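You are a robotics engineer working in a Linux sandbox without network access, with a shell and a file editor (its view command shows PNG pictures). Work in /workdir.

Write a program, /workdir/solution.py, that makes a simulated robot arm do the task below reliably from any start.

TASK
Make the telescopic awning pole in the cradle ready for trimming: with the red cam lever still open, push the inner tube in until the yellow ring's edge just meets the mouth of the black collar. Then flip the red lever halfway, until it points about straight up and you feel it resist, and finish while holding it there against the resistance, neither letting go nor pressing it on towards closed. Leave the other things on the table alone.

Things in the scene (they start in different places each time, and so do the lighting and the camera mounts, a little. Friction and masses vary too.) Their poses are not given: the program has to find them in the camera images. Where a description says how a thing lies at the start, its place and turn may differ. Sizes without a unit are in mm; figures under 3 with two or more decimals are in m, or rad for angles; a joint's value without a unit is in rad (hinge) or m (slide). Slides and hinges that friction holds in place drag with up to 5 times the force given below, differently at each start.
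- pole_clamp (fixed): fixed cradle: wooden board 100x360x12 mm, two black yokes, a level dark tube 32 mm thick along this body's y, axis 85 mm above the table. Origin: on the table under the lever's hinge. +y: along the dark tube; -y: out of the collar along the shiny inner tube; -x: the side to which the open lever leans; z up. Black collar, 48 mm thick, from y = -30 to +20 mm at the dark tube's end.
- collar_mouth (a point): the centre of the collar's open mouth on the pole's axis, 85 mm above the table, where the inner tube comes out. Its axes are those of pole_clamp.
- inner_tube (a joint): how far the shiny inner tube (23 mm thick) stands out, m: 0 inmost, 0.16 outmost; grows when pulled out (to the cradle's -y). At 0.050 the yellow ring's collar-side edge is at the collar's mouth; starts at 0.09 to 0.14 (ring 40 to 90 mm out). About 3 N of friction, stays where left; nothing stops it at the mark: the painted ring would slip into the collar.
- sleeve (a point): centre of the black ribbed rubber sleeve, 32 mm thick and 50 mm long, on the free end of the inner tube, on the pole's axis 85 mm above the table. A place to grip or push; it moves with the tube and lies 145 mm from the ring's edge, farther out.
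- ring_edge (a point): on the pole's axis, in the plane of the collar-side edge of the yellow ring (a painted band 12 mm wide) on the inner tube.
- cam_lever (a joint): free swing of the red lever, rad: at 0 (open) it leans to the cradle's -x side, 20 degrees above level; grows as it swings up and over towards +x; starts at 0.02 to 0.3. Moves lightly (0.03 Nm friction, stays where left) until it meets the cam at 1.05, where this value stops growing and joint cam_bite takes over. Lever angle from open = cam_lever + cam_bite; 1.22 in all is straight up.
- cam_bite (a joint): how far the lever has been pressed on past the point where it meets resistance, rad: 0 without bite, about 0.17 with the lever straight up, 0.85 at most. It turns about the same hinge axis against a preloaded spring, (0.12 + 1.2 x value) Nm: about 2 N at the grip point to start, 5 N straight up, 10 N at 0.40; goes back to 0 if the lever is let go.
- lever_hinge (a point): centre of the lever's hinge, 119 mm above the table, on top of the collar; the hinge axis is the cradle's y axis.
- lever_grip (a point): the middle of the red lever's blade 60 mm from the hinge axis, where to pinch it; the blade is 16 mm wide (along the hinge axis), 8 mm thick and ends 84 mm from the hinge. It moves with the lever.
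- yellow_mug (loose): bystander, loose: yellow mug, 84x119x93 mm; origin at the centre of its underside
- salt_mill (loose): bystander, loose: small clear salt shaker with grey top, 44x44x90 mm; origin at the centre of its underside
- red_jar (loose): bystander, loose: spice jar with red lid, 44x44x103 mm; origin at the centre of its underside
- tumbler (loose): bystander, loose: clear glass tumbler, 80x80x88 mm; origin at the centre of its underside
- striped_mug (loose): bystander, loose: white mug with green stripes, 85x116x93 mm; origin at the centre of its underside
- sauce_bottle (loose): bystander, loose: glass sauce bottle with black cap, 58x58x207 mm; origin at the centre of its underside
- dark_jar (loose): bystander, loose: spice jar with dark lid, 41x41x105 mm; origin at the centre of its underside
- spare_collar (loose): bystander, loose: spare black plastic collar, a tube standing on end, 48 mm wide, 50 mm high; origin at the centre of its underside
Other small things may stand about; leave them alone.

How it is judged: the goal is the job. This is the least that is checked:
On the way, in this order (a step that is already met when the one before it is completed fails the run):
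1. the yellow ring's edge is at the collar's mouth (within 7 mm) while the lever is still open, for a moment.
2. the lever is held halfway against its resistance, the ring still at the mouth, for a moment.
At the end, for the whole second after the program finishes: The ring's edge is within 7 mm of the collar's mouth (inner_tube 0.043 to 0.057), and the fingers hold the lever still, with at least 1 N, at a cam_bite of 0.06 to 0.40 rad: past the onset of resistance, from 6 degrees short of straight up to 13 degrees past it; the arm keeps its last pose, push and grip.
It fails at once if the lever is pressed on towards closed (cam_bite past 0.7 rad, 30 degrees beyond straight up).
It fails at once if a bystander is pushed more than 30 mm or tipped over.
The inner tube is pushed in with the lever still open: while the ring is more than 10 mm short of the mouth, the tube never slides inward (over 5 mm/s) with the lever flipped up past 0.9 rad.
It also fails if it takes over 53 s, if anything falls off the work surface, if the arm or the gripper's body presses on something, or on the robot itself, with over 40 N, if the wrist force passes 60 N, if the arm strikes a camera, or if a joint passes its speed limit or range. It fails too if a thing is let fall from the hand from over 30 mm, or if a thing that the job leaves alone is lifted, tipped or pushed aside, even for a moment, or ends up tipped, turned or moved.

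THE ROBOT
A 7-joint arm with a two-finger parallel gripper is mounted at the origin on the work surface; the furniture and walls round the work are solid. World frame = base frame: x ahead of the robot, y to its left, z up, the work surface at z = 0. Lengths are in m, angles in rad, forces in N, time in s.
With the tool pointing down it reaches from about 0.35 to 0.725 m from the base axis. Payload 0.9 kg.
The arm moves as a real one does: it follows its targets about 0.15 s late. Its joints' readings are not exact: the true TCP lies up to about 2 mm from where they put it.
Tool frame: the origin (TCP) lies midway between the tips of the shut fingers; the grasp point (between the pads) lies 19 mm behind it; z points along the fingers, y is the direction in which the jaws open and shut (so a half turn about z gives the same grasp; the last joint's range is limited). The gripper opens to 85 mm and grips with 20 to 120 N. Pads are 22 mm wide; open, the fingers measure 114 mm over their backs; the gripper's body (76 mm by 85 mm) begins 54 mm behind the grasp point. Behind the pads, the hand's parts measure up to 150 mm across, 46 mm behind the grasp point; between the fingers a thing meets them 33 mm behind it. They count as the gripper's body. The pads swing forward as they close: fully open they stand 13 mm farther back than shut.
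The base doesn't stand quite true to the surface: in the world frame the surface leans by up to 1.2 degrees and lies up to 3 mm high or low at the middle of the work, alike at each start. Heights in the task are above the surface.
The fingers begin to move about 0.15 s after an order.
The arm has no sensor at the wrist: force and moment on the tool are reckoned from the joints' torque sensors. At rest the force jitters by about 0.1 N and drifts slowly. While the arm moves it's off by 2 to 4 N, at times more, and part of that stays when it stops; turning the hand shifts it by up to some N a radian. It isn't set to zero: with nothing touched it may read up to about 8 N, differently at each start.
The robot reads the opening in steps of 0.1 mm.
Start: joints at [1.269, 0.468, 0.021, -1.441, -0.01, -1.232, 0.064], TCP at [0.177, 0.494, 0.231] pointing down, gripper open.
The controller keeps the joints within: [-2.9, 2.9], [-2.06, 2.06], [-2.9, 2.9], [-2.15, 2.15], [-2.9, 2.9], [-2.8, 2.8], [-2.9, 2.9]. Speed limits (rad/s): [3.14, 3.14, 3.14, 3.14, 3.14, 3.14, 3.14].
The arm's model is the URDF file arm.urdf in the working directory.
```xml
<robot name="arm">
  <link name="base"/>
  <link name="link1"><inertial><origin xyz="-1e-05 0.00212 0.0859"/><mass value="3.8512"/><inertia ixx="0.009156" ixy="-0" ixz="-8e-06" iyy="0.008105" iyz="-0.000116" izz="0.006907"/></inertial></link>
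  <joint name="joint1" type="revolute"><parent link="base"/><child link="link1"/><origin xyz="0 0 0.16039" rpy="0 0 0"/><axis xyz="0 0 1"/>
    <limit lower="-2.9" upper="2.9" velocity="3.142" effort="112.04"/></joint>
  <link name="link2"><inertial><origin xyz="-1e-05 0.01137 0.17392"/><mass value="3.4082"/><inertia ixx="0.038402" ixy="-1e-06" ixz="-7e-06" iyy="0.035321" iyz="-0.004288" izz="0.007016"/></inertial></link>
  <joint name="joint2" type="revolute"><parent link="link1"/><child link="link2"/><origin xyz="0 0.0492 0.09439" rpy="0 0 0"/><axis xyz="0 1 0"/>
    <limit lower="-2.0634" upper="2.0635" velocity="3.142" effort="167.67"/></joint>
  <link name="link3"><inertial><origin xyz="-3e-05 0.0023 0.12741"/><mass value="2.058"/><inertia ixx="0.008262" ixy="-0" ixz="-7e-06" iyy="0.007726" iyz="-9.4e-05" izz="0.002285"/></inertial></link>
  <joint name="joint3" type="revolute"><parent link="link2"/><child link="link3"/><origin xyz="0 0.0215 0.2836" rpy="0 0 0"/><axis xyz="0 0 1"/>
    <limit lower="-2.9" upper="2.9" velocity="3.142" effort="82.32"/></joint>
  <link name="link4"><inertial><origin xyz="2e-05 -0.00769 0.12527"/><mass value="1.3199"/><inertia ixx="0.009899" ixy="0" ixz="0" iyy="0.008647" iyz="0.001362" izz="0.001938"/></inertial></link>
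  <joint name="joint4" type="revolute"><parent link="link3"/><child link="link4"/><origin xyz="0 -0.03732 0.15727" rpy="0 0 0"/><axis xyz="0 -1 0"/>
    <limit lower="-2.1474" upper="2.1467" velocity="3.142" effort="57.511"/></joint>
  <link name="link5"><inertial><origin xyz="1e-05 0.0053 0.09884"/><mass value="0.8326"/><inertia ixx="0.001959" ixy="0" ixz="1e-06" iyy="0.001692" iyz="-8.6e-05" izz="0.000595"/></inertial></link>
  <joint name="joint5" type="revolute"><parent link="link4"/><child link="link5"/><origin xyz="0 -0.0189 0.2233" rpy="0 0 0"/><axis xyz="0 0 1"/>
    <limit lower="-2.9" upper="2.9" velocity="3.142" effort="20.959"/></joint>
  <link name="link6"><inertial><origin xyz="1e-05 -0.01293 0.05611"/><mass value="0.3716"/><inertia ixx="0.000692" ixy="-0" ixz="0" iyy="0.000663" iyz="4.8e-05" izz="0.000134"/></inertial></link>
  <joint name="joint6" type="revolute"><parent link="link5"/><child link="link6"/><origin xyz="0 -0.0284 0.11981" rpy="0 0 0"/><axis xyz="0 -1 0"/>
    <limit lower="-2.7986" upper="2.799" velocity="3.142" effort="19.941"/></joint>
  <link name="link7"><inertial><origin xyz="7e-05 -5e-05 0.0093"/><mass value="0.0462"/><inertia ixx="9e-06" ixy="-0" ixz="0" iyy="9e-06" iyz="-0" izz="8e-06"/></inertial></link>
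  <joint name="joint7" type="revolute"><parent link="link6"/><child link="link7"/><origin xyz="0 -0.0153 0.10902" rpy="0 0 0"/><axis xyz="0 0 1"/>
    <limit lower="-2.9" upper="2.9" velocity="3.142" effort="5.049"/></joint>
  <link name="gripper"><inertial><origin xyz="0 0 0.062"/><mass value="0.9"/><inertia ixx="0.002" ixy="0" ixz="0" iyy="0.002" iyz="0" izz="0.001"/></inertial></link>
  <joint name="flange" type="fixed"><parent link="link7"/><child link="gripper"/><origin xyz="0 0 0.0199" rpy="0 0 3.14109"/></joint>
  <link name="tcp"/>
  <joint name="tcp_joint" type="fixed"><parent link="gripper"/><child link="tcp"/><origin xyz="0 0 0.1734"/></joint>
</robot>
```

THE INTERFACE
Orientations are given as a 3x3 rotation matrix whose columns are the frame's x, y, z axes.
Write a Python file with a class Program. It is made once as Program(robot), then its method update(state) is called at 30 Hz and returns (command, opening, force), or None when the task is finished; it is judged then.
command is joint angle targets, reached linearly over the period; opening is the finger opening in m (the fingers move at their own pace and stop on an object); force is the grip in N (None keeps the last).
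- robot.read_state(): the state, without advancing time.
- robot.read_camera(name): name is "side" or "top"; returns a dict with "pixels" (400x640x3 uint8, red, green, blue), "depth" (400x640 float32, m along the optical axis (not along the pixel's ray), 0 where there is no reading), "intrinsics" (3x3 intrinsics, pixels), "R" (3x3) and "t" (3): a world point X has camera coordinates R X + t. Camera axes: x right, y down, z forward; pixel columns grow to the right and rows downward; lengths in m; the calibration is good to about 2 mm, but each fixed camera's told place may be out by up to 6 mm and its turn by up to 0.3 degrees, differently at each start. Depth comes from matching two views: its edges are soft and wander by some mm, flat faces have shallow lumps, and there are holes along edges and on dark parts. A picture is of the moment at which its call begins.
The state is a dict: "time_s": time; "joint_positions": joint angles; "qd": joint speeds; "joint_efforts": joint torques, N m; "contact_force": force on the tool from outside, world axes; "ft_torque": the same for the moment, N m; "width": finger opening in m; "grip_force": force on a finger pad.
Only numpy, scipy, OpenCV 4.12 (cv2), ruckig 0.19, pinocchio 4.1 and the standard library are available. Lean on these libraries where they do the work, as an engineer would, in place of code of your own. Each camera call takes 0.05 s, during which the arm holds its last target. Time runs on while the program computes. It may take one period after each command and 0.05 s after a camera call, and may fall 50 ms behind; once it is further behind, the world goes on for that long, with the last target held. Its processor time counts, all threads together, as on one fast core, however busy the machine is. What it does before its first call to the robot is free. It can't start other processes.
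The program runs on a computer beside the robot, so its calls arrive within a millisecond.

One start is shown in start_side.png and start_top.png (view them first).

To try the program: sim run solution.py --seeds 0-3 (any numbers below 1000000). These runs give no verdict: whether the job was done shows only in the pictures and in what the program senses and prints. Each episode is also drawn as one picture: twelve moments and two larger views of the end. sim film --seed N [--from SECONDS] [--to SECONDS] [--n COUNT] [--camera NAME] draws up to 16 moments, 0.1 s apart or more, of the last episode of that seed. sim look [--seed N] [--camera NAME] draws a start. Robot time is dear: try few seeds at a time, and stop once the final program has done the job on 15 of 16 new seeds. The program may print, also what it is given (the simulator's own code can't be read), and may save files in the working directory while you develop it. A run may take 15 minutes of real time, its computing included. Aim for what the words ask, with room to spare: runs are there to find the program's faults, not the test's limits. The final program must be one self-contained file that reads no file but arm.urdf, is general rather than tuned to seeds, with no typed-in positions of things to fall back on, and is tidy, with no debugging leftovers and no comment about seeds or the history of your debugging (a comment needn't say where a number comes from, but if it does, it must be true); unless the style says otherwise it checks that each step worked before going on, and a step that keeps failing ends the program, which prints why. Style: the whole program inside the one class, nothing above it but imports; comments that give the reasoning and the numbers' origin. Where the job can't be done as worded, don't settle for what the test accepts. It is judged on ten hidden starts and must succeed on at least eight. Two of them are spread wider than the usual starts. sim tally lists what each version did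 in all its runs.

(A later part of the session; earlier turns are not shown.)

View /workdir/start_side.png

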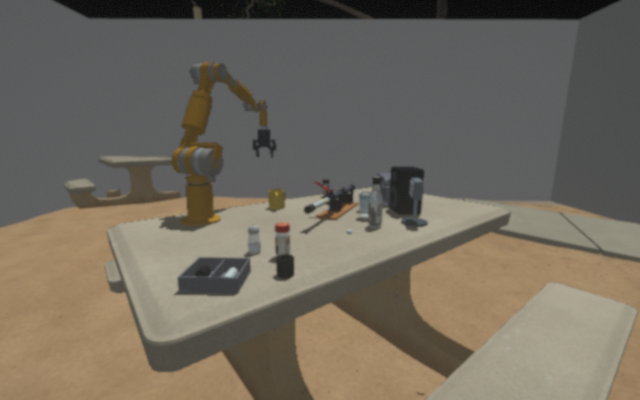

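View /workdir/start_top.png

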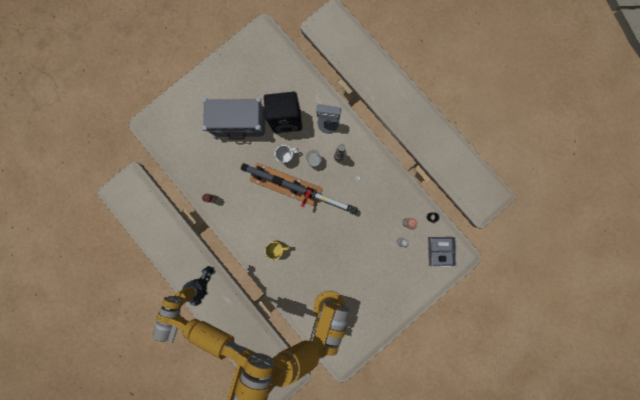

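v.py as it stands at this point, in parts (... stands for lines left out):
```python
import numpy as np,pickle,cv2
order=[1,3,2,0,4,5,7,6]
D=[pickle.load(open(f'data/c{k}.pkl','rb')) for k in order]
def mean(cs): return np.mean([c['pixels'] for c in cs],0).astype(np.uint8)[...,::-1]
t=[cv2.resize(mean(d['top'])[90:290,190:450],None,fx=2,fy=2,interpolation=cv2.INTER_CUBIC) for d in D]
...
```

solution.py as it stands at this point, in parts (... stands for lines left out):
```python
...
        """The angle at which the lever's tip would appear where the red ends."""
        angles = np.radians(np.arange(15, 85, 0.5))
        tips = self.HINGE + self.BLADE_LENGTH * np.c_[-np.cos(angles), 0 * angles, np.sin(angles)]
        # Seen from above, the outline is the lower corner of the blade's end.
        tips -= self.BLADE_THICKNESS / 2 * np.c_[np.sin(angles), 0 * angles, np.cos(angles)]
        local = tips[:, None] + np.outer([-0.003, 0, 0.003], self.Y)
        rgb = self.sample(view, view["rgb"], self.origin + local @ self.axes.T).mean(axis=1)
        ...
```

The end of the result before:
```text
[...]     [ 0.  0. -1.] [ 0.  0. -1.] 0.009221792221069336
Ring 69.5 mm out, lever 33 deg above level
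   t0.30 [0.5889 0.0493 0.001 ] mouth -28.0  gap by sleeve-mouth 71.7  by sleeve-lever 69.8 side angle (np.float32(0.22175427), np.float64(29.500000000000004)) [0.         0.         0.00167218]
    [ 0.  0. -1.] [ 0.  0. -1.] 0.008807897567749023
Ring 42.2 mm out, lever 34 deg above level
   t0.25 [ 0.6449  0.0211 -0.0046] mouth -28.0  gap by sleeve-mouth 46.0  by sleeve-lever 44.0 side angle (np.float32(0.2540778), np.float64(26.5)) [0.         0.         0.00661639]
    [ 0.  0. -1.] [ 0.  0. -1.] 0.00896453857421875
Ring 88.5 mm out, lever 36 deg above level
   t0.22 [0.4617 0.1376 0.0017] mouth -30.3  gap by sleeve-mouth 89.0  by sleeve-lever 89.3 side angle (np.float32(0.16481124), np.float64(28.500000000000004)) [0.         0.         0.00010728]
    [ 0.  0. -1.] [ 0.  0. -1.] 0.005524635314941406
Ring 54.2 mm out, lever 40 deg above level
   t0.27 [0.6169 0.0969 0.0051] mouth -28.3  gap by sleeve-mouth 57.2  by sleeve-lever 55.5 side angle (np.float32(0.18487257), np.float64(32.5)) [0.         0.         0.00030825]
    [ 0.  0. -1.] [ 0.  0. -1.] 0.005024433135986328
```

```bash
cd /workdir; python3 - <<'E'
import re
s=open('solution.py').read()
s=s.replace("""        # Seen from above, the outline is the lower corner of the blade's end.
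        tips -=""","""        # What shows bright red from above is the blade's upper face.
        tips +=""")
open('solution.py','w').write(s)
E
cat > off2.py <<'E'
import pickle,numpy as np,itertools,cv2
from solution import Program
out=[]
for k in [1,3,2,0,4,5,7,6]:
    d=pickle.load(open(f'data/c{k}.pkl','rb'))
    class R:
        it={n:itertools.cycle(d[n]) for n in('top','side')}
        def read_camera(s,n): return next(s.it[n])
    p=Program(R()); gap,a=p.survey()
    v=p.look('top'); ys=np.arange(-.3,.05,.0004)
    b=p.strip(v,np.arange(-.004,.0041,.001),ys,p.TUBE_TOP).mean(0)
    im=np.full((256,len(ys),3),255,np.uint8)
    for y in (-.03,0,-.03-gap,-.042-gap,-.15-gap,-.2-gap): cv2.line(im,(int((y+.3)/.0004),0),(int((y+.3)/.0004),255),(0,0,0))
    for c,col in enumerate([(0,0,255),(0,160,0),(255,0,0)]): cv2.polylines(im,[np.c_[np.arange(len(ys)),255-b[:,c]].astype(np.int32)],False,col)
    out.append(im)
cv2.imwrite('a.png',np.hstack([np.vstack(out[:4]),np.vstack(out[4:])]))
E
python3 off2.py
cat solution.py devtail.py > dev.py; sim run dev.py --seeds 0-1
```

View /workdir/a.png

```text
Ring 80.0 mm out, lever 34 deg above level
Ring 55.7 mm out, lever 29 deg above level
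Ring 70.2 mm out, lever 30 deg above level
Ring 43.7 mm out, lever 26 deg above level
Ring 69.5 mm out, lever 28 deg above level
Ring 42.2 mm out, lever 29 deg above level
Ring 88.5 mm out, lever 30 deg above level
Ring 54.2 mm out, lever 34 deg above level
seed 0: ran (35.59 s, 0.06 s of it while the program computed)
  peaks (forces smoothed over 0.04 s; joint_speed as a share of its limit): {'wrist_N': 15.79, 'joint_speed': 0.44}
  printed:
    Ring 79.7 mm out, lever 34 deg above level
    Ring -0.5 mm from the mouth
    The lever resists with 3.7 N
    log/552_18.pkl shift [-2.8 -2.1  0.1] yaw -14.1 w 0.007699999999999999 grip 21.015684753656387
seed 1: ran (13.36 s, 0.09 s of it while the program computed)
  peaks (forces smoothed over 0.04 s; joint_speed as a share of its limit): {'wrist_N': 14.73, 'joint_speed': 0.41}
  printed:
    Ring 55.7 mm out, lever 28 deg above level
    Gave up at 11.6 s: lost sight of the ring
    log/461_186.pkl shift [-0.3  0.   2.3] yaw 35.9 w 0.060059999999999995 grip 0.0
seed 0 drawn, picture: /workdir/pics/film_10_0.png
seed 1 drawn, picture: /workdir/pics/film_10_1.png
2 run
```

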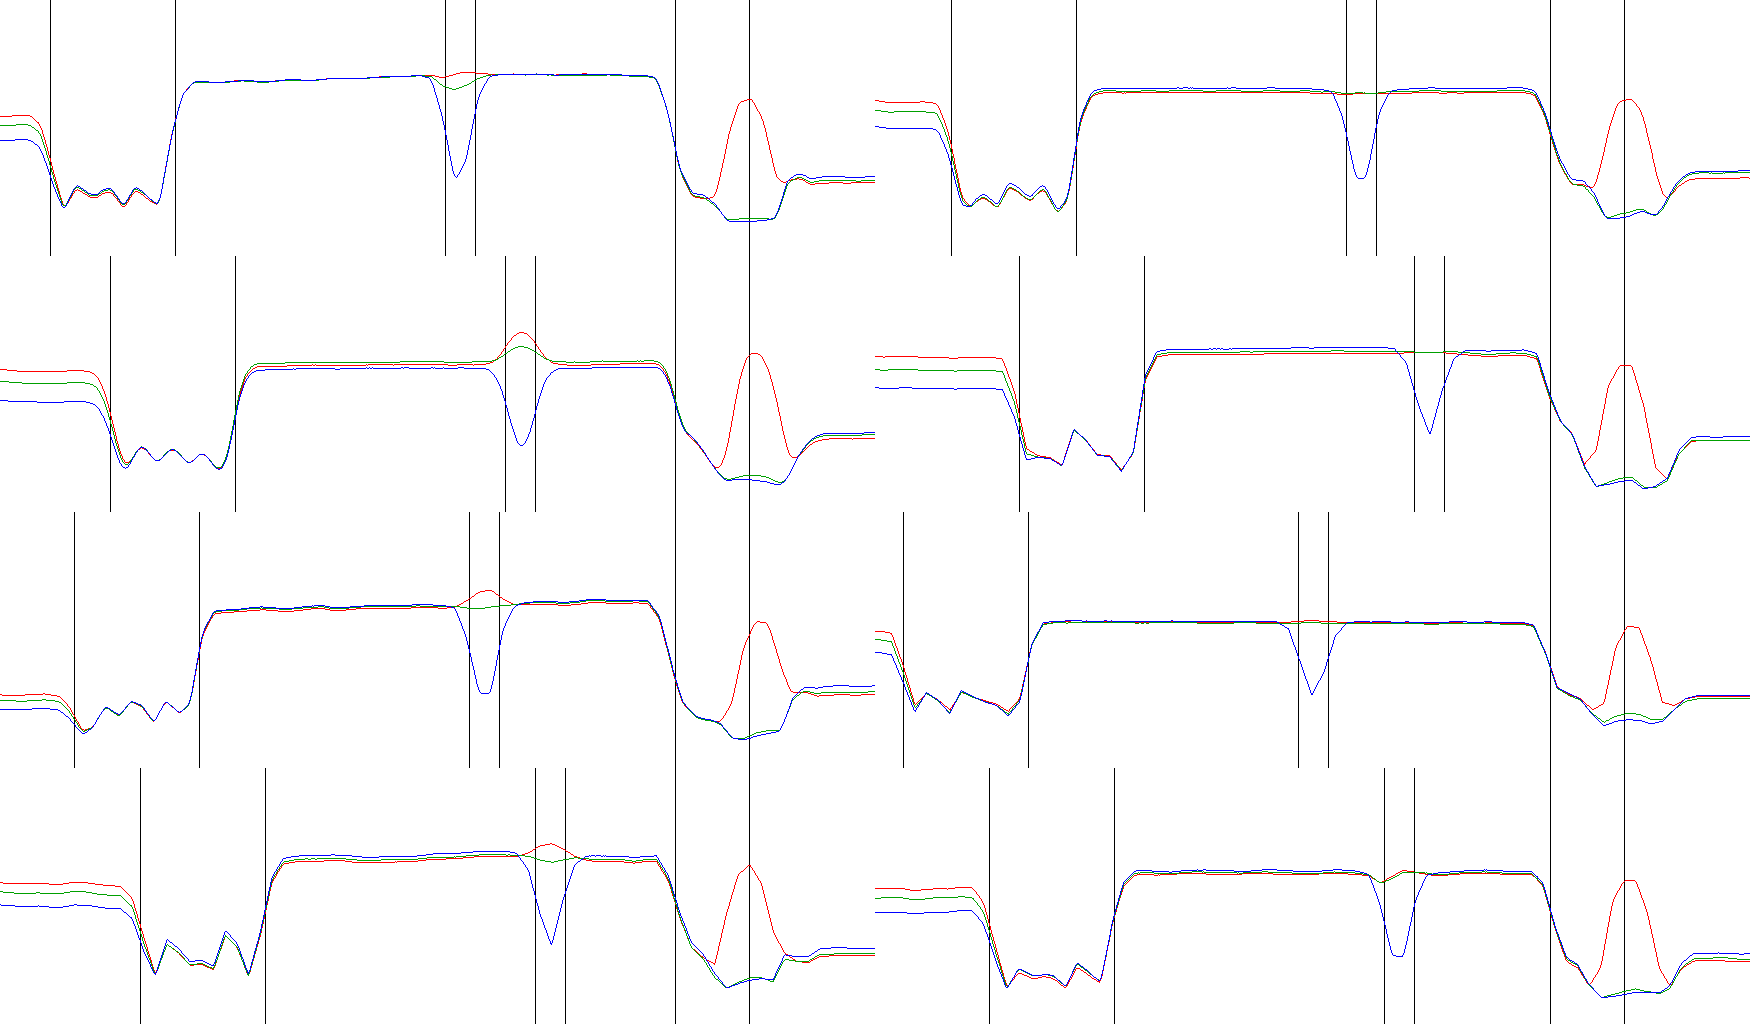

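View /workdir/pics/film_10_0.png

```bash
cd /workdir; cat > l.py <<'E'
import pickle,sys,numpy as np
np.set_printoptions(suppress=True,linewidth=200,precision=1,floatmode='fixed')
d=pickle.load(open(sys.argv[1],'rb')); st=int(sys.argv[2]); a,b=map(float,sys.argv[3:5])
F0=np.mean([r['F'] for r in d['log'][:2]],0)
for r in d['log'][::st]:
    if a<=r['t']<=b: print('%.2f %-38s'%(r['t'],r['ph'][-38:]),r['p']*1e3,'' if r['c'] is None else (r['c']-r['p'])*1e3,'F',r['F']-F0,'w %.1f o %.1f g %.1f'%(r['w']*1e3,r['o']*1e3,r['g']))
E
python3 l.py log/552_18.pkl 5 3 40
cat > vv.py <<'E'
import pickle,sys,numpy as np,cv2
d=pickle.load(open(sys.argv[1],'rb'))
t=[cv2.resize(v['rgb'][100:300,190:450,::-1].astype(np.uint8),None,fx=2.5,fy=2.5,interpolation=cv2.INTER_CUBIC) for _,n,v in d['views'] if n=='top']
cv2.imwrite('a.png',np.hstack(t))
E
python3 vv.py log/461_186.pkl
```

View /workdir/a.png

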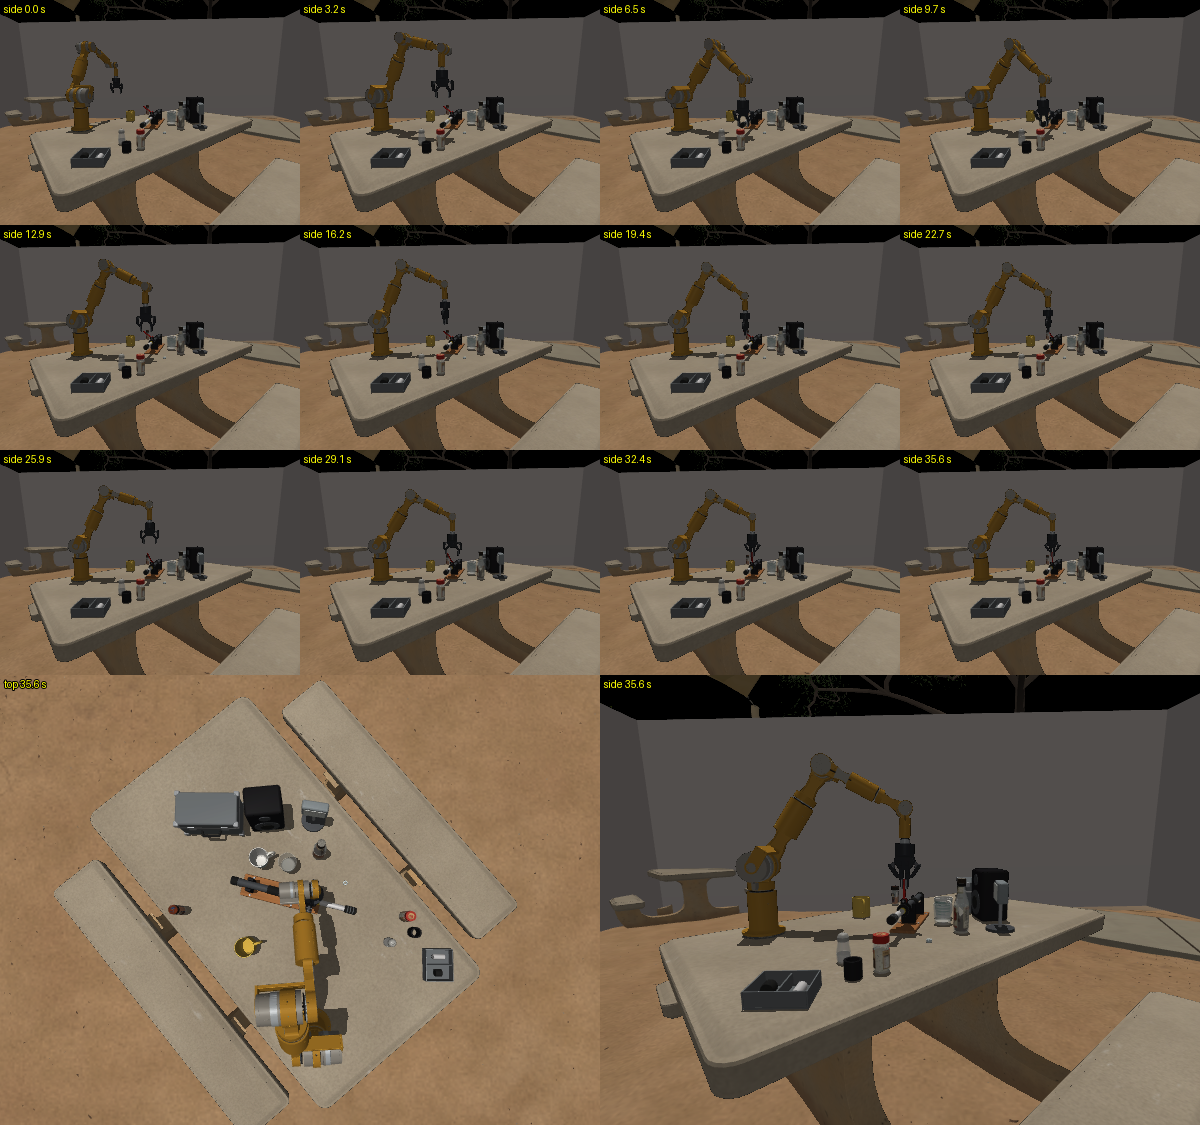

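```text
3.06 set_tube/approach/move/follow          [   0.0 -254.1  265.2] [-0.0 -0.6 -0.2] F [  1.9 -11.4  -0.9] w 70.0 o 70.0 g 0.0
3.23 set_tube/approach/move/follow          [   0.0 -254.3  265.3] [-0.0 -0.5 -3.9] F [  2.0 -11.8  -0.6] w 70.0 o 70.0 g 0.0
3.39 set_tube/approach/move/follow          [   1.4 -254.7  262.9] [ -1.4  -0.0 -13.7] F [  0.8 -12.4   0.2] w 70.0 o 70.0 g 0.0
3.56 set_tube/approach/move/follow          [   0.7 -254.8  249.4] [ -0.7   0.0 -22.1] F [  0.2 -12.3  -0.6] w 70.0 o 70.0 g 0.0
3.73 set_tube/approach/move/follow          [   0.4 -254.8  227.3] [ -0.4   0.0 -29.4] F [  0.6 -12.3  -1.3] w 70.0 o 70.0 g 0.0
3.89 set_tube/approach/move/follow          [   0.4 -254.9  198.5] [ -0.4   0.1 -33.3] F [  1.0 -11.8  -0.1] w 70.0 o 70.0 g 0.0
4.06 set_tube/approach/move/follow          [   0.2 -255.0  166.0] [ -0.2   0.2 -32.1] F [  0.0 -10.9  -0.3] w 70.0 o 70.0 g 0.0
4.22 set_tube/approach/move/follow          [  -0.1 -255.0  134.9] [  0.1   0.3 -26.2] F [  2.4 -12.0  -0.3] w 70.0 o 70.0 g 0.0
4.39 set_tube/approach/move/follow          [  -0.3 -255.0  109.5] [  0.3   0.3 -17.0] F [ -0.1 -12.4  -1.5] w 70.0 o 70.0 g 0.0
4.56 set_tube/approach/move/follow          [  -0.4 -255.5   93.3] [ 0.4  0.8 -7.5] F [  0.7 -12.0  -0.7] w 70.0 o 70.0 g 0.0
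4.72 set_tube/pinch/wait                    [  -0.3 -255.7   86.5] [ 0.3  0.9 -1.4] F [ -0.2 -11.9  -0.3] w 70.0 o 70.0 g 0.0
4.89 set_tube/pinch/wait                    [   0.1 -255.2   85.5] [-0.1  0.4 -0.4] F [  0.1 -12.2  -0.9] w 70.0 o 70.0 g 0.0
5.06 set_tube/pinch/mean_force              [   0.1 -254.8   85.4] [-0.1  0.1 -0.3] F [  0.1 -12.3  -1.0] w 70.0 o 70.0 g 0.0
5.22 set_tube/pinch                         [   0.1 -254.7   85.2] [-0.1 -0.0 -0.1] F [ -0.2 -12.7  -0.6] w 70.0 o 69.3 g 0.0
5.39 set_tube/pinch                         [   0.0 -254.7   85.1] [-0.0 -0.0 -0.0] F [ -0.1 -12.6  -0.6] w 69.6 o 66.0 g 0.0
5.56 set_tube/pinch                         [   0.0 -254.7   85.1] [-0.0 -0.0 -0.0] F [ -0.0 -12.8  -0.7] w 66.2 o 62.7 g 0.0
5.72 set_tube/pinch                         [   0.0 -254.7   85.1] [-0.0 -0.0 -0.0] F [  0.0 -12.9  -0.7] w 62.9 o 59.3 g 0.0
5.89 set_tube/pinch                         [   0.0 -254.7   85.1] [-0.0 -0.0  0.0] F [ -0.1 -12.7  -0.8] w 59.5 o 56.0 g 0.0
6.06 set_tube/pinch                         [   0.0 -254.7   85.1] [-0.0 -0.0 -0.0] F [ -0.1 -12.7  -0.8] w 56.3 o 52.7 g 0.0
6.22 set_tube/pinch                         [   0.0 -254.7   85.1] [-0.0 -0.0 -0.0] F [ -0.0 -12.7  -1.0] w 52.9 o 49.3 g 0.0
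6.39 set_tube/pinch                         [   0.0 -254.7   85.1] [-0.0 -0.0 -0.0] F [  0.1 -12.7  -0.8] w 49.6 o 46.0 g 0.0
6.56 set_tube/pinch                         [   0.0 -254.8   85.1] [-0.0  0.0 -0.0] F [  0.0 -12.6  -0.8] w 46.2 o 42.7 g 0.0
6.72 set_tube/pinch                         [   0.0 -254.7   85.1] [-0.0 -0.0 -0.0] F [  0.1 -12.5  -0.7] w 42.8 o 39.3 g 0.0
6.89 set_tube/pinch                         [   0.0 -254.7   85.1] [-0.0 -0.0 -0.0] F [ -0.1 -12.5  -0.7] w 39.6 o 36.0 g 0.0
7.06 set_tube/pinch/move/follow             [  -0.5 -254.7   84.9] [ 0.4 -0.0  0.2] F [ -5.0 -12.4   2.5] w 36.3 o 37.0 g 1.9
7.22 set_tube/pinch/move/follow             [  -1.1 -254.7   84.5] [-0.6 -0.0  0.6] F [  1.0 -11.9  -0.4] w 36.8 o 37.0 g 0.0
7.39 set_tube/pinch/move/follow             [  -1.7 -254.6   83.9] [-0.8 -0.1  1.2] F [  1.0 -11.9  -0.8] w 37.0 o 37.0 g 0.0
7.56 set_tube/pinch/wait                    [  -3.0 -254.4   83.2] [ 0.5 -0.3  1.9] F [  1.9 -11.6  -1.0] w 37.0 o 37.0 g 0.0
7.72 set_tube/pinch/mean_force              [  -2.6 -254.5   84.3] [ 0.1 -0.3  0.8] F [  2.0 -11.0  -1.7] w 37.0 o 37.0 g 0.0
7.89 set_tube/pinch                         [  -2.4 -254.5   84.9] [-0.1 -0.2  0.2] F [  2.3 -10.8  -1.2] w 37.0 o 35.0 g 0.0
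8.06 set_tube/pinch                         [  -2.3 -254.5   85.1] [-0.2 -0.2  0.0] F [  2.4 -10.8  -1.3] w 35.1 o 31.6 g 0.0
8.22 set_tube/pinch/wait                    [  -2.8 -254.5   85.0] [ 0.3 -0.3  0.1] F [ -2.3 -11.4   2.6] w 31.9 o 0.0 g 2.4
8.39 set_tube/pinch/wait                    [  -2.8 -254.5   85.2] [ 0.3 -0.3 -0.1] F [ -0.8 -12.2   3.1] w 30.9 o 0.0 g 40.6
8.56 set_tube/pinch/wait                    [  -2.8 -254.5   85.2] [ 0.3 -0.2 -0.1] F [ -0.7 -12.0   3.2] w 30.9 o 0.0 g 40.6
8.72 set_tube/slide/follow                  [  -2.8 -254.5   85.2] [-2.5 -0.2 -0.1] F [ -0.5 -12.1   3.3] w 30.9 o 0.0 g 40.6
8.89 set_tube/slide/follow                  [  -2.9 -254.5   85.3] [-2.3  0.7 -0.3] F [  8.1 -11.8  -4.8] w 30.9 o 0.0 g 39.9
9.06 set_tube/slide/follow                  [  -2.9 -254.5   85.3] [-2.0  3.8 -0.4] F [  8.8 -12.6  -4.7] w 30.9 o 0.0 g 40.0
9.22 set_tube/slide/follow                  [  -2.9 -254.4   85.3] [-1.9  9.7 -0.5] F [  8.7 -22.8  -5.6] w 30.9 o 0.0 g 40.0
9.39 set_tube/slide/follow                  [  -3.0 -250.9   85.3] [-1.6 14.8 -0.7] F [  8.3 -23.8  -6.2] w 30.9 o 0.0 g 40.1
9.56 set_tube/slide/follow                  [  -3.0 -242.4   85.3] [-1.5 17.0 -0.8] F [  6.8 -25.4  -4.3] w 30.9 o 0.0 g 40.3
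9.72 set_tube/slide/follow                  [  -3.0 -232.0   85.3] [-1.3 18.3 -0.9] F [  7.1 -26.1  -3.0] w 30.9 o 0.0 g 40.4
9.89 set_tube/slide/follow                  [  -3.0 -220.5   85.3] [-1.2 18.4 -0.9] F [  5.0 -26.1  -0.2] w 30.9 o 0.0 g 40.5
10.06 set_tube/slide/follow                  [  -3.1 -209.0   85.3] [-1.1 17.3 -0.9] F [  4.9 -23.8  -0.7] w 30.9 o 0.0 g 40.6
10.22 set_tube/slide/follow                  [  -3.1 -198.7   85.2] [-1.0 15.1 -0.9] F [  5.2 -25.5  -1.4] w 30.9 o 0.0 g 40.7
10.39 set_tube/slide/follow                  [  -3.1 -190.4   85.2] [-1.0 12.2 -0.9] F [  3.8 -24.1  -0.5] w 30.9 o 0.0 g 40.7
10.56 set_tube/slide/follow                  [  -3.1 -185.0   85.2] [-0.9  9.4 -0.9] F [  3.5 -23.7   0.3] w 30.9 o 0.0 g 40.7
10.72 set_tube/slide/follow                  [  -3.2 -182.2   85.2] [-0.9  7.2 -0.9] F [  4.3 -24.2   1.4] w 30.9 o 0.0 g 40.8
10.89 set_tube/slide/wait                    [  -3.1 -181.5   85.2] [-0.9  6.5 -0.9] F [  3.7 -24.0   2.0] w 30.9 o 0.0 g 40.8
11.06 set_tube/slide/wait                    [  -3.1 -181.4   85.2] [-0.9  6.4 -0.9] F [  3.8 -24.1   1.5] w 30.9 o 0.0 g 40.8
11.22 set_tube/slide/move/follow             [  -3.2 -181.4   85.2] [-0.9  9.2 -0.9] F [  3.7 -24.3   1.5] w 30.9 o 0.0 g 40.8
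11.39 set_tube/slide/move/follow             [  -3.2 -178.7   85.2] [-0.9 10.4 -0.9] F [  3.0 -24.2   1.0] w 30.9 o 0.0 g 40.8
11.56 set_tube/release/wait                  [  -3.2 -175.2   85.2] [-0.9  6.9 -0.9] F [  3.5 -23.6   0.5] w 30.9 o 60.0 g 40.8
11.72 set_tube/release/wait                  [  -4.3 -172.1   84.5] [ 0.2  3.8 -0.2] F [  1.6 -11.8  -0.8] w 46.6 o 60.0 g 0.0
11.89 set_tube/release/wait                  [  -4.2 -169.6   84.4] [ 0.2  1.3 -0.1] F [  2.3 -12.1  -1.3] w 60.1 o 60.0 g 0.0
12.06 set_tube/stand_aside/rise/move/follow  [  -4.2 -168.6   84.3] [0.1 0.3 0.0] F [  2.1 -12.1  -1.7] w 60.1 o 60.0 g 0.0
12.22 set_tube/stand_aside/rise/move/follow  [  -4.4 -168.3   84.4] [0.3 0.0 5.9] F [  2.0 -11.9  -1.5] w 60.1 o 60.0 g 0.0
12.39 set_tube/stand_aside/rise/move/follow  [  -6.5 -168.3   89.8] [ 2.4  0.0 23.4] F [ -0.4 -12.6  -1.4] w 60.1 o 60.0 g 0.0
12.56 set_tube/stand_aside/rise/move/follow  [  -5.3 -168.4  113.2] [ 1.3  0.1 38.9] F [ -0.1 -11.6  -1.7] w 60.1 o 60.0 g 0.0
12.72 set_tube/stand_aside/rise/move/follow  [  -4.9 -168.1  151.2] [ 0.9 -0.2 46.2] F [  0.6 -12.0  -1.0] w 60.1 o 60.0 g 0.0
12.89 set_tube/stand_aside/rise/move/follow  [  -4.4 -167.8  195.7] [ 0.4 -0.5 40.6] F [  0.9 -12.6  -0.6] w 60.1 o 60.0 g 0.0
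13.06 set_tube/stand_aside/rise/move/follow  [  -4.1 -167.6  234.4] [ 0.1 -0.7 24.7] F [  1.8 -11.4   0.5] w 60.1 o 60.0 g 0.0
13.22 set_tube/stand_aside/rise/move/follow  [  -4.1 -167.5  257.7] [ 0.1 -0.8  7.4] F [  1.0 -13.0  -0.4] w 60.1 o 60.0 g 0.0
13.39 set_tube/stand_aside/wait              [  -4.2 -167.3  264.2] [ 0.2 -1.0  0.9] F [ -0.7 -13.1  -0.2] w 60.1 o 60.0 g 0.0
13.76 raise_lever/approach/travel            [  -4.2 -167.9  264.9] [ 0.1 -0.4  0.2] F [ -0.3 -12.7  -1.1] w 60.1 o 54.0 g 0.0
13.93 raise_lever/approach/travel            [  -4.1 -168.1  264.9] [ 0.1 -0.2  0.2] F [ -0.7 -12.6  -0.5] w 54.0 o 54.0 g 0.0
14.09 raise_lever/approach/travel            [  -4.0 -164.8  265.8] [ 0.0 -3.5 -0.7] F [ -0.1 -12.6  -0.6] w 54.0 o 54.0 g 0.0
14.26 raise_lever/approach/travel            [  -5.6 -151.9  266.6] [  1.5 -16.4  -1.5] F [  0.9 -11.8  -0.4] w 54.0 o 54.0 g 0.0
14.43 raise_lever/approach/travel            [  -9.2 -130.7  266.5] [  5.2 -37.6  -1.4] F [  2.2 -12.7  -0.6] w 54.0 o 54.0 g 0.0
14.59 raise_lever/approach/travel            [ -15.3 -103.1  266.5] [ 11.3 -65.2  -1.4] F [  4.0 -11.4  -1.7] w 54.0 o 54.0 g 0.0
14.76 raise_lever/approach/travel            [-23.9 -73.2 266.5] [ 19.9 -95.1  -1.4] F [ 5.5 -9.5 -1.7] w 54.0 o 54.0 g 0.0
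14.93 raise_lever/approach/travel            [-33.8 -45.3 266.5] [  29.8 -123.0   -1.4] F [ 5.5 -7.5 -1.3] w 54.0 o 54.0 g 0.0
15.09 raise_lever/approach/travel            [-43.1 -23.0 266.5] [  39.1 -145.3   -1.4] F [ 5.1 -5.8  0.8] w 54.0 o 54.0 g 0.0
15.26 raise_lever/approach/travel            [-49.9  -8.4 266.5] [  45.9 -159.9   -1.4] F [ 5.7 -6.0 -0.8] w 54.0 o 54.0 g 0.0
15.43 raise_lever/approach/travel            [-53.3  -1.7 266.4] [  49.2 -166.6   -1.3] F [ 6.2 -5.5 -1.0] w 54.0 o 54.0 g 0.0
15.59 raise_lever/approach/wait              [-54.5  -0.3 265.6] [-0.5  0.3 -0.5] F [ 6.1 -6.2 -1.1] w 54.0 o 54.0 g 0.0
15.76 raise_lever/approach/move/follow       [-54.8  -0.2 265.3] [-0.2  0.2 -1.6] F [ 7.2 -4.8 -1.0] w 54.0 o 54.0 g 0.0
15.93 raise_lever/approach/move/follow       [-54.8  -0.0 264.0] [ -0.2   0.0 -11.2] F [ 5.8 -3.7 -1.2] w 54.0 o 54.0 g 0.0
16.09 raise_lever/approach/move/follow       [-54.6   0.1 254.4] [ -0.4  -0.1 -24.4] F [ 5.1 -3.7  0.0] w 54.0 o 54.0 g 0.0
16.26 raise_lever/approach/move/follow       [-54.8   0.1 231.0] [ -0.2  -0.1 -30.2] F [ 4.7 -5.3  0.8] w 54.0 o 54.0 g 0.0
16.43 raise_lever/approach/move/follow       [-54.9   0.0 202.6] [ -0.1  -0.0 -28.1] F [ 5.9 -4.5 -1.5] w 54.0 o 54.0 g 0.0
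16.59 raise_lever/approach/move/follow       [-55.2  -0.1 176.6] [  0.2   0.1 -18.0] F [ 5.2 -4.6 -0.7] w 54.0 o 54.0 g 0.0
16.76 raise_lever/approach/move/follow       [-55.3  -0.1 160.3] [ 0.3  0.1 -6.0] F [ 5.4 -4.3 -1.9] w 54.0 o 54.0 g 0.0
16.93 raise_lever/pinch/wait                 [-55.0  -0.0 155.2] [ 0.0  0.0 -0.9] F [ 7.2 -5.7 -0.6] w 54.0 o 54.0 g 0.0
17.09 raise_lever/pinch/wait                 [-54.8   0.0 154.8] [-0.2 -0.0 -0.5] F [ 6.8 -5.7  0.1] w 54.0 o 54.0 g 0.0
17.26 raise_lever/pinch/mean_force           [-54.9  -0.0 154.6] [-0.1  0.0 -0.2] F [ 6.7 -5.9 -0.3] w 54.0 o 54.0 g 0.0
17.43 raise_lever/pinch                      [-55.0   0.1 154.4] [-0.0 -0.1 -0.1] F [ 6.8 -6.4 -0.4] w 54.0 o 51.3 g 0.0
17.59 raise_lever/pinch                      [-55.0   0.2 154.3] [ 0.0 -0.2 -0.0] F [ 6.6 -6.7 -0.9] w 51.5 o 48.0 g 0.0
17.76 raise_lever/pinch                      [-55.0   0.2 154.3] [ 0.0 -0.2 -0.0] F [ 6.4 -6.7 -0.9] w 48.3 o 44.7 g 0.0
17.93 raise_lever/pinch                      [-55.0   0.2 154.3] [ 0.0 -0.2  0.0] F [ 6.4 -6.6 -1.0] w 44.9 o 41.3 g 0.0
18.09 raise_lever/pinch                      [-55.0   0.2 154.3] [-0.0 -0.2 -0.0] F [ 6.5 -6.6 -0.7] w 41.6 o 38.0 g 0.0
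18.26 raise_lever/pinch                      [-55.0   0.3 154.3] [ 0.1 -0.3  0.0] F [ 6.2 -6.9 -0.8] w 38.2 o 34.7 g 0.0
18.43 raise_lever/pinch                      [-55.1   0.4 154.3] [ 0.1 -0.4  0.0] F [ 6.5 -7.1 -0.8] w 34.9 o 31.3 g 0.0
18.59 raise_lever/pinch                      [-55.1   0.4 154.3] [ 0.1 -0.4  0.0] F [ 6.5 -7.1 -0.7] w 31.5 o 28.0 g 0.0
18.76 raise_lever/pinch                      [-55.1   0.4 154.3] [ 0.1 -0.4  0.0] F [ 6.3 -7.1 -0.9] w 28.3 o 24.7 g 0.0
18.93 raise_lever/pinch                      [-55.1   0.3 154.3] [ 0.1 -0.3  0.0] F [ 6.5 -7.2 -0.8] w 24.9 o 21.3 g 0.0
19.09 raise_lever/pinch                      [-55.1   0.3 154.3] [ 0.1 -0.3  0.0] F [ 6.6 -7.3 -0.9] w 21.6 o 18.0 g 0.0
19.26 raise_lever/pinch/move/follow          [-55.3  -0.3 154.2] [ 0.3 -0.1  0.2] F [  5.2 -10.5   0.3] w 18.3 o 20.3 g 2.3
19.43 raise_lever/pinch/move/follow          [-55.4  -0.3 154.0] [ 0.4 -1.6  0.3] F [ 5.4 -6.4 -1.6] w 20.3 o 20.3 g 0.0
19.59 raise_lever/pinch/wait                 [-55.2  -0.3 154.0] [ 0.2 -1.9  0.3] F [ 6.1 -5.0 -1.0] w 20.3 o 20.3 g 0.0
19.76 raise_lever/pinch/wait                 [-55.3  -1.1 153.8] [ 0.3 -1.0  0.5] F [ 5.9 -5.0 -0.2] w 20.3 o 20.3 g 0.0
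19.93 raise_lever/pinch/mean_force           [-55.2  -1.7 153.8] [ 0.2 -0.4  0.6] F [ 6.0 -5.0 -0.1] w 20.3 o 20.3 g 0.0
20.09 raise_lever/pinch                      [-55.2  -1.9 153.7] [ 0.2 -0.2  0.6] F [ 5.8 -4.4  0.1] w 20.3 o 17.0 g 0.0
20.26 raise_lever/pinch                      [-55.2  -2.0 153.7] [ 0.2 -0.2  0.6] F [ 5.8 -4.5 -0.0] w 17.2 o 13.6 g 0.0
20.43 raise_lever/pinch/wait                 [-55.2  -2.1 153.7] [ 0.2 -0.0  0.6] F [ 5.1 -5.8  1.5] w 15.7 o 0.0 g 20.5
20.59 raise_lever/pinch/wait                 [-55.2  -2.1 153.8] [ 0.2 -0.0  0.5] F [ 6.4 -5.6 -0.8] w 15.7 o 0.0 g 20.2
20.76 raise_lever/pinch/wait                 [-55.1  -2.1 153.8] [ 0.2 -0.0  0.5] F [ 7.2 -5.7 -1.9] w 15.7 o 0.0 g 20.1
20.93 raise_lever/follow                     [-55.1  -2.4 153.9] [ 0.2 -1.8  0.5] F [ 6.3 -1.8 -4.1] w 15.7 o 0.0 g 19.9
21.09 raise_lever/follow                     [-55.0  -2.7 154.1] [ 0.8 -1.5  1.3] F [ 6.9  1.1 -5.6] w 15.7 o 0.0 g 19.7
21.26 raise_lever/follow                     [-55.0  -2.7 154.1] [ 2.3 -1.4  3.3] F [ 7.4  1.6 -5.9] w 15.7 o 0.0 g 19.7
21.43 raise_lever/follow                     [-54.1  -2.8 155.5] [ 3.9 -1.1  5.0] F [ 9.3  2.8 -9.1] w 15.7 o 0.0 g 19.8
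21.59 raise_lever/follow                     [-51.8  -2.8 158.6] [ 5.1 -1.0  5.6] F [  9.1   1.7 -11.2] w 15.7 o 0.0 g 20.1
21.76 raise_lever/follow                     [-48.4  -2.8 162.8] [ 5.9 -0.9  5.3] F [  9.6   2.7 -12.1] w 15.7 o 0.0 g 20.4
21.93 raise_lever/follow                     [-43.8  -2.7 167.6] [ 6.0 -0.9  3.9] F [ 10.2   0.5 -12.9] w 15.7 o 0.0 g 20.7
22.09 raise_lever/follow                     [-40.2  -2.7 170.7] [ 6.8 -0.8  3.4] F [  7.2   0.7 -12.9] w 15.7 o 0.0 g 21.3
22.26 raise_lever/follow                     [-36.7  -2.6 173.3] [ 6.8 -0.8  2.7] F [  4.8   0.6 -11.6] w 15.7 o 0.0 g 21.8
22.43 raise_lever/follow                     [-33.7  -2.6 175.1] [ 6.1 -0.8  1.9] F [ 4.3  1.5 -9.6] w 15.7 o 0.0 g 22.2
22.59 raise_lever/follow                     [-31.6  -2.6 176.3] [ 5.1 -0.7  1.2] F [ 3.3  0.1 -8.5] w 15.7 o 0.0 g 22.5
22.76 raise_lever/follow                     [-30.6  -2.6 176.8] [ 4.2 -0.7  0.7] F [ 3.2 -0.1 -8.7] w 15.7 o 0.0 g 22.6
22.93 raise_lever/wait                       [-30.5  -2.6 176.9] [ 4.1 -0.7  0.6] F [ 3.1  0.4 -8.7] w 15.7 o 0.0 g 22.6
23.09 raise_lever/release/wait               [-30.5  -2.5 176.9] [ 4.1 -0.7  0.6] F [ 3.1  0.2 -8.7] w 15.7 o 54.0 g 22.6
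23.26 raise_lever/release/wait               [-30.2  -2.6 177.0] [ 3.8 -0.6  0.5] F [ 6.0 -2.2 -2.7] w 17.1 o 54.0 g 0.7
23.43 raise_lever/release/wait               [-26.8  -2.9 179.0] [ 0.4 -0.3 -1.5] F [ 5.9 -4.6 -0.9] w 41.3 o 54.0 g 0.0
23.59 raise_lever/release/wait               [-26.3  -3.1 178.2] [-0.0 -0.1 -0.7] F [ 6.6 -5.3 -0.8] w 54.0 o 54.0 g 0.0
23.76 hold_lever/approach/rise/move/follow   [-26.3  -3.2 177.7] [-0.0 -0.0  1.4] F [ 5.9 -5.8 -0.7] w 54.0 o 54.0 g 0.0
23.93 hold_lever/approach/rise/move/follow   [-26.8  -3.5 178.8] [ 0.4  0.2 19.1] F [ 5.9 -5.2 -1.9] w 54.0 o 54.0 g 0.0
24.09 hold_lever/approach/rise/move/follow   [-26.9  -3.7 196.2] [ 0.6  0.5 35.7] F [ 7.1 -5.8 -1.7] w 54.0 o 54.0 g 0.0
24.26 hold_lever/approach/rise/move/follow   [-26.0  -3.7 229.1] [-0.4  0.5 29.7] F [ 6.0 -4.4 -0.7] w 54.0 o 54.0 g 0.0
24.43 hold_lever/approach/rise/move/follow   [-25.3  -3.7 255.6] [-1.0  0.5  9.5] F [ 5.4 -5.6  1.0] w 54.0 o 54.0 g 0.0
24.59 hold_lever/approach/travel             [-25.8  -4.0 263.5] [-0.5  0.8  1.6] F [ 5.0 -3.0  0.0] w 54.0 o 85.0 g 0.0
24.76 hold_lever/approach/travel             [-26.3  -4.0 264.2] [-0.1  0.7  0.9] F [ 3.6 -3.6 -0.6] w 73.9 o 85.0 g 0.0
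24.93 hold_lever/approach/travel             [-26.0  -3.7 264.9] [-0.3  0.4  0.2] F [ 4.9 -4.8 -0.7] w 85.0 o 85.0 g 0.0
25.09 hold_lever/approach/travel             [-25.5  -3.4 266.0] [-0.8  0.1 -0.9] F [ 5.9 -5.6 -1.3] w 85.0 o 85.0 g 0.0
25.26 hold_lever/approach/travel             [-24.8  -2.9 267.6] [-1.6 -0.3 -2.5] F [ 5.6 -7.3 -0.8] w 85.0 o 85.0 g 0.0
25.43 hold_lever/approach/travel             [-23.8  -2.4 267.9] [-2.6 -0.8 -2.8] F [ 6.0 -7.5 -0.7] w 85.0 o 85.0 g 0.0
25.59 hold_lever/approach/travel             [-22.5  -2.3 267.9] [-3.9 -1.0 -2.8] F [ 5.9 -9.1 -0.7] w 85.0 o 85.0 g 0.0
25.76 hold_lever/approach/travel             [-21.1  -2.1 267.9] [-5.3 -1.2 -2.8] F [  4.3 -10.2   0.7] w 85.0 o 85.0 g 0.0
25.93 hold_lever/approach/travel             [-19.8  -1.9 267.9] [-6.6 -1.3 -2.8] F [  3.1 -11.3   0.3] w 85.0 o 85.0 g 0.0
26.09 hold_lever/approach/travel             [-18.7  -1.8 267.9] [-7.7 -1.4 -2.8] F [  2.6 -12.7  -1.2] w 85.0 o 85.0 g 0.0
26.26 hold_lever/approach/travel             [-17.9  -1.7 267.8] [-8.5 -1.5 -2.7] F [  0.9 -12.3  -1.6] w 85.0 o 85.0 g 0.0
26.43 hold_lever/approach/travel             [-17.4  -1.7 267.8] [-8.9 -1.6 -2.7] F [ -0.1 -13.7  -0.2] w 85.0 o 85.0 g 0.0
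26.59 hold_lever/approach/wait               [-17.1  -1.8 267.1] [ 0.2 -0.4 -2.0] F [ -0.3 -13.5  -0.6] w 85.0 o 85.0 g 0.0
26.76 hold_lever/approach/wait               [-17.0  -2.0 265.8] [ 0.1 -0.1 -0.7] F [  0.5 -13.4  -1.4] w 85.0 o 85.0 g 0.0
26.93 hold_lever/approach/move/follow        [-17.0  -2.1 265.3] [-0.0 -0.0 -3.4] F [  0.2 -13.6  -1.1] w 85.0 o 85.0 g 0.0
27.09 hold_lever/approach/move/follow        [-15.8  -1.7 262.8] [ -1.7  -0.4 -16.6] F [  1.5 -12.4  -1.0] w 85.0 o 85.0 g 0.0
27.26 hold_lever/approach/move/follow        [-16.7  -1.9 246.4] [ -1.4  -0.2 -25.5] F [  1.8 -11.6  -0.8] w 85.0 o 85.0 g 0.0
27.43 hold_lever/approach/move/follow        [-17.6  -2.1 221.7] [ -1.1  -0.0 -24.9] F [  1.1 -11.9   0.7] w 85.0 o 85.0 g 0.0
27.59 hold_lever/approach/move/follow        [-18.6  -2.3 198.0] [ -0.5   0.1 -14.2] F [ -0.2 -11.3  -0.4] w 85.0 o 85.0 g 0.0
27.76 hold_lever/move/follow                 [-19.2  -2.4 184.8] [ 0.1  0.2 -2.7] F [  0.3 -13.1  -1.7] w 85.0 o 85.0 g 0.0
27.93 hold_lever/move/follow                 [-18.9  -2.3 182.5] [ 1.8  0.2 -0.5] F [ -0.7 -12.2  -0.2] w 85.0 o 85.0 g 0.0
28.09 hold_lever/move/follow                 [-18.0  -2.0 181.1] [ 7.2 -0.2  0.9] F [  0.1 -12.1  -0.3] w 85.0 o 85.0 g 0.0
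28.26 hold_lever/move/follow                 [-11.4  -1.4 181.6] [ 7.2 -0.7  0.4] F [ -0.1 -11.9  -0.5] w 85.0 o 85.0 g 0.0
28.43 hold_lever/move/follow                 [ -4.6  -1.8 181.8] [ 3.4 -0.4  0.3] F [  1.3 -11.5   0.2] w 85.0 o 85.0 g 0.0
28.59 hold_lever/settle_at/wait              [ -1.6  -2.0 181.8] [ 0.4 -0.1  0.3] F [  1.6 -12.0  -1.1] w 85.0 o 85.0 g 0.0
28.76 hold_lever/settle_at/wait              [ -1.2  -2.1 182.0] [ 0.1 -0.0  0.1] F [  1.8 -11.2  -0.7] w 85.0 o 85.0 g 0.0
28.93 hold_lever/settle_at/move/follow       [ -1.2  -2.1 182.1] [ 0.1 -0.0 -0.0] F [  1.6 -11.3  -0.7] w 85.0 o 85.0 g 0.0
29.09 hold_lever/settle_at/move/follow       [ -1.1  -2.1 182.2] [ 0.1 -0.0 -0.1] F [  1.6 -11.5  -0.8] w 85.0 o 85.0 g 0.0
29.26 hold_lever/settle_at/wait              [ -1.0  -2.2 182.2] [-0.0  0.0 -0.2] F [  1.5 -11.5  -0.9] w 85.0 o 85.0 g 0.0
29.43 hold_lever/settle_at/wait              [ -1.0  -2.1 182.1] [-0.0 -0.0 -0.0] F [  1.5 -11.6  -1.1] w 85.0 o 85.0 g 0.0
29.59 hold_lever/mean_force                  [ -1.0  -2.2 182.0] [0.0 0.0 0.1] F [  1.3 -11.7  -1.0] w 85.0 o 85.0 g 0.0
29.76 hold_lever/set_opening                 [ -1.0  -2.2 182.0] [0.0 0.0 0.1] F [  1.4 -11.6  -1.0] w 85.0 o 83.7 g 0.0
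29.93 hold_lever/set_opening                 [ -1.0  -2.2 182.0] [0.0 0.0 0.1] F [  1.4 -11.7  -1.1] w 84.1 o 77.0 g 0.0
30.09 hold_lever/set_opening                 [ -1.3  -2.2 182.0] [0.3 0.1 0.1] F [  0.9 -12.0  -0.1] w 77.6 o 70.3 g 0.5
30.26 hold_lever/set_opening                 [ -1.3  -2.2 182.0] [0.3 0.1 0.1] F [  0.8 -11.6   0.0] w 70.8 o 63.7 g 0.4
30.43 hold_lever/set_opening                 [ -1.3  -2.2 182.0] [0.3 0.1 0.1] F [  1.3 -11.6  -0.2] w 64.1 o 57.0 g 0.4
30.59 hold_lever/set_opening                 [ -1.3  -2.2 182.0] [0.3 0.1 0.1] F [  1.4 -11.6  -0.2] w 57.5 o 50.3 g 0.3
30.76 hold_lever/set_opening                 [ -1.3  -2.2 182.0] [0.3 0.1 0.1] F [  1.4 -11.6   0.2] w 50.8 o 43.7 g 0.3
30.93 hold_lever/set_opening                 [ -1.3  -2.2 182.0] [0.3 0.1 0.1] F [  1.5 -11.8   0.3] w 44.1 o 37.0 g 0.3
31.09 hold_lever/set_opening                 [ -1.5  -2.3 182.0] [0.5 0.2 0.1] F [ -0.3 -11.9   1.7] w 37.5 o 30.3 g 1.1
31.26 hold_lever/set_opening                 [ -1.7  -2.3 182.0] [0.6 0.2 0.1] F [ -0.2 -11.9   2.1] w 30.8 o 23.7 g 1.4
31.43 hold_lever/set_opening                 [ -1.8  -2.4 182.0] [0.7 0.2 0.1] F [ -0.8 -12.0   2.5] w 24.2 o 17.0 g 1.7
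31.59 hold_lever/set_opening                 [ -1.9  -2.4 182.0] [0.8 0.3 0.1] F [ -1.9 -11.9   3.4] w 17.5 o 11.0 g 2.0
31.76 hold_lever/wait                        [ -1.9  -2.4 182.0] [0.9 0.3 0.1] F [ -2.6 -12.0   4.3] w 11.3 o 11.0 g 2.2
31.93 hold_lever/wait                        [ -1.9  -2.4 182.0] [0.9 0.3 0.1] F [ -2.3 -11.9   4.1] w 11.1 o 11.0 g 2.2
32.09 hold_lever/wait                        [ -1.9  -2.4 182.0] [0.9 0.3 0.1] F [ -2.2 -11.9   4.2] w 11.1 o 11.0 g 2.2
32.26 hold_lever/mean_force                  [ -1.9  -2.4 182.0] [0.9 0.3 0.1] F [ -2.2 -11.9   4.3] w 11.1 o 11.0 g 2.2
32.42 hold_lever/set_opening                 [ -1.9  -2.4 182.0] [0.9 0.3 0.1] F [ -2.1 -11.9   4.3] w 11.1 o 10.3 g 2.2
32.59 hold_lever/set_opening                 [ -1.9  -2.4 182.0] [0.9 0.3 0.1] F [ -2.4 -12.2   4.8] w 10.6 o 7.0 g 2.3
32.76 hold_lever/set_opening                 [ -2.1  -2.5 182.0] [1.0 0.3 0.0] F [ -3.1 -11.7   7.3] w 7.7 o 3.7 g 21.0
32.92 hold_lever/set_opening                 [ -2.1  -2.5 182.0] [1.1 0.3 0.1] F [ -3.3 -11.8   7.4] w 7.7 o 0.3 g 21.0
33.09 hold_lever/wait                        [ -2.1  -2.5 182.0] [1.0 0.3 0.0] F [ -3.2 -11.7   7.5] w 7.7 o 0.0 g 21.0
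33.26 hold_lever/wait                        [ -2.1  -2.5 182.0] [1.0 0.3 0.0] F [ -3.3 -11.8   7.5] w 7.7 o 0.0 g 21.0
33.42 hold_lever/wait                        [ -2.1  -2.5 182.0] [1.0 0.3 0.1] F [ -3.2 -11.7   7.5] w 7.7 o 0.0 g 21.0
33.59 hold_lever/wait                        [ -2.1  -2.4 182.0] [1.0 0.3 0.0] F [ -3.2 -11.6   7.5] w 7.7 o 0.0 g 21.0
33.76 hold_lever/wait                        [ -2.1  -2.5 182.0] [1.1 0.3 0.1] F [ -3.3 -11.7   7.4] w 7.7 o 0.0 g 21.0
33.92 hold_lever/wait                        [ -2.1  -2.5 182.0] [1.0 0.3 0.0] F [ -3.3 -11.7   7.5] w 7.7 o 0.0 g 21.0
```

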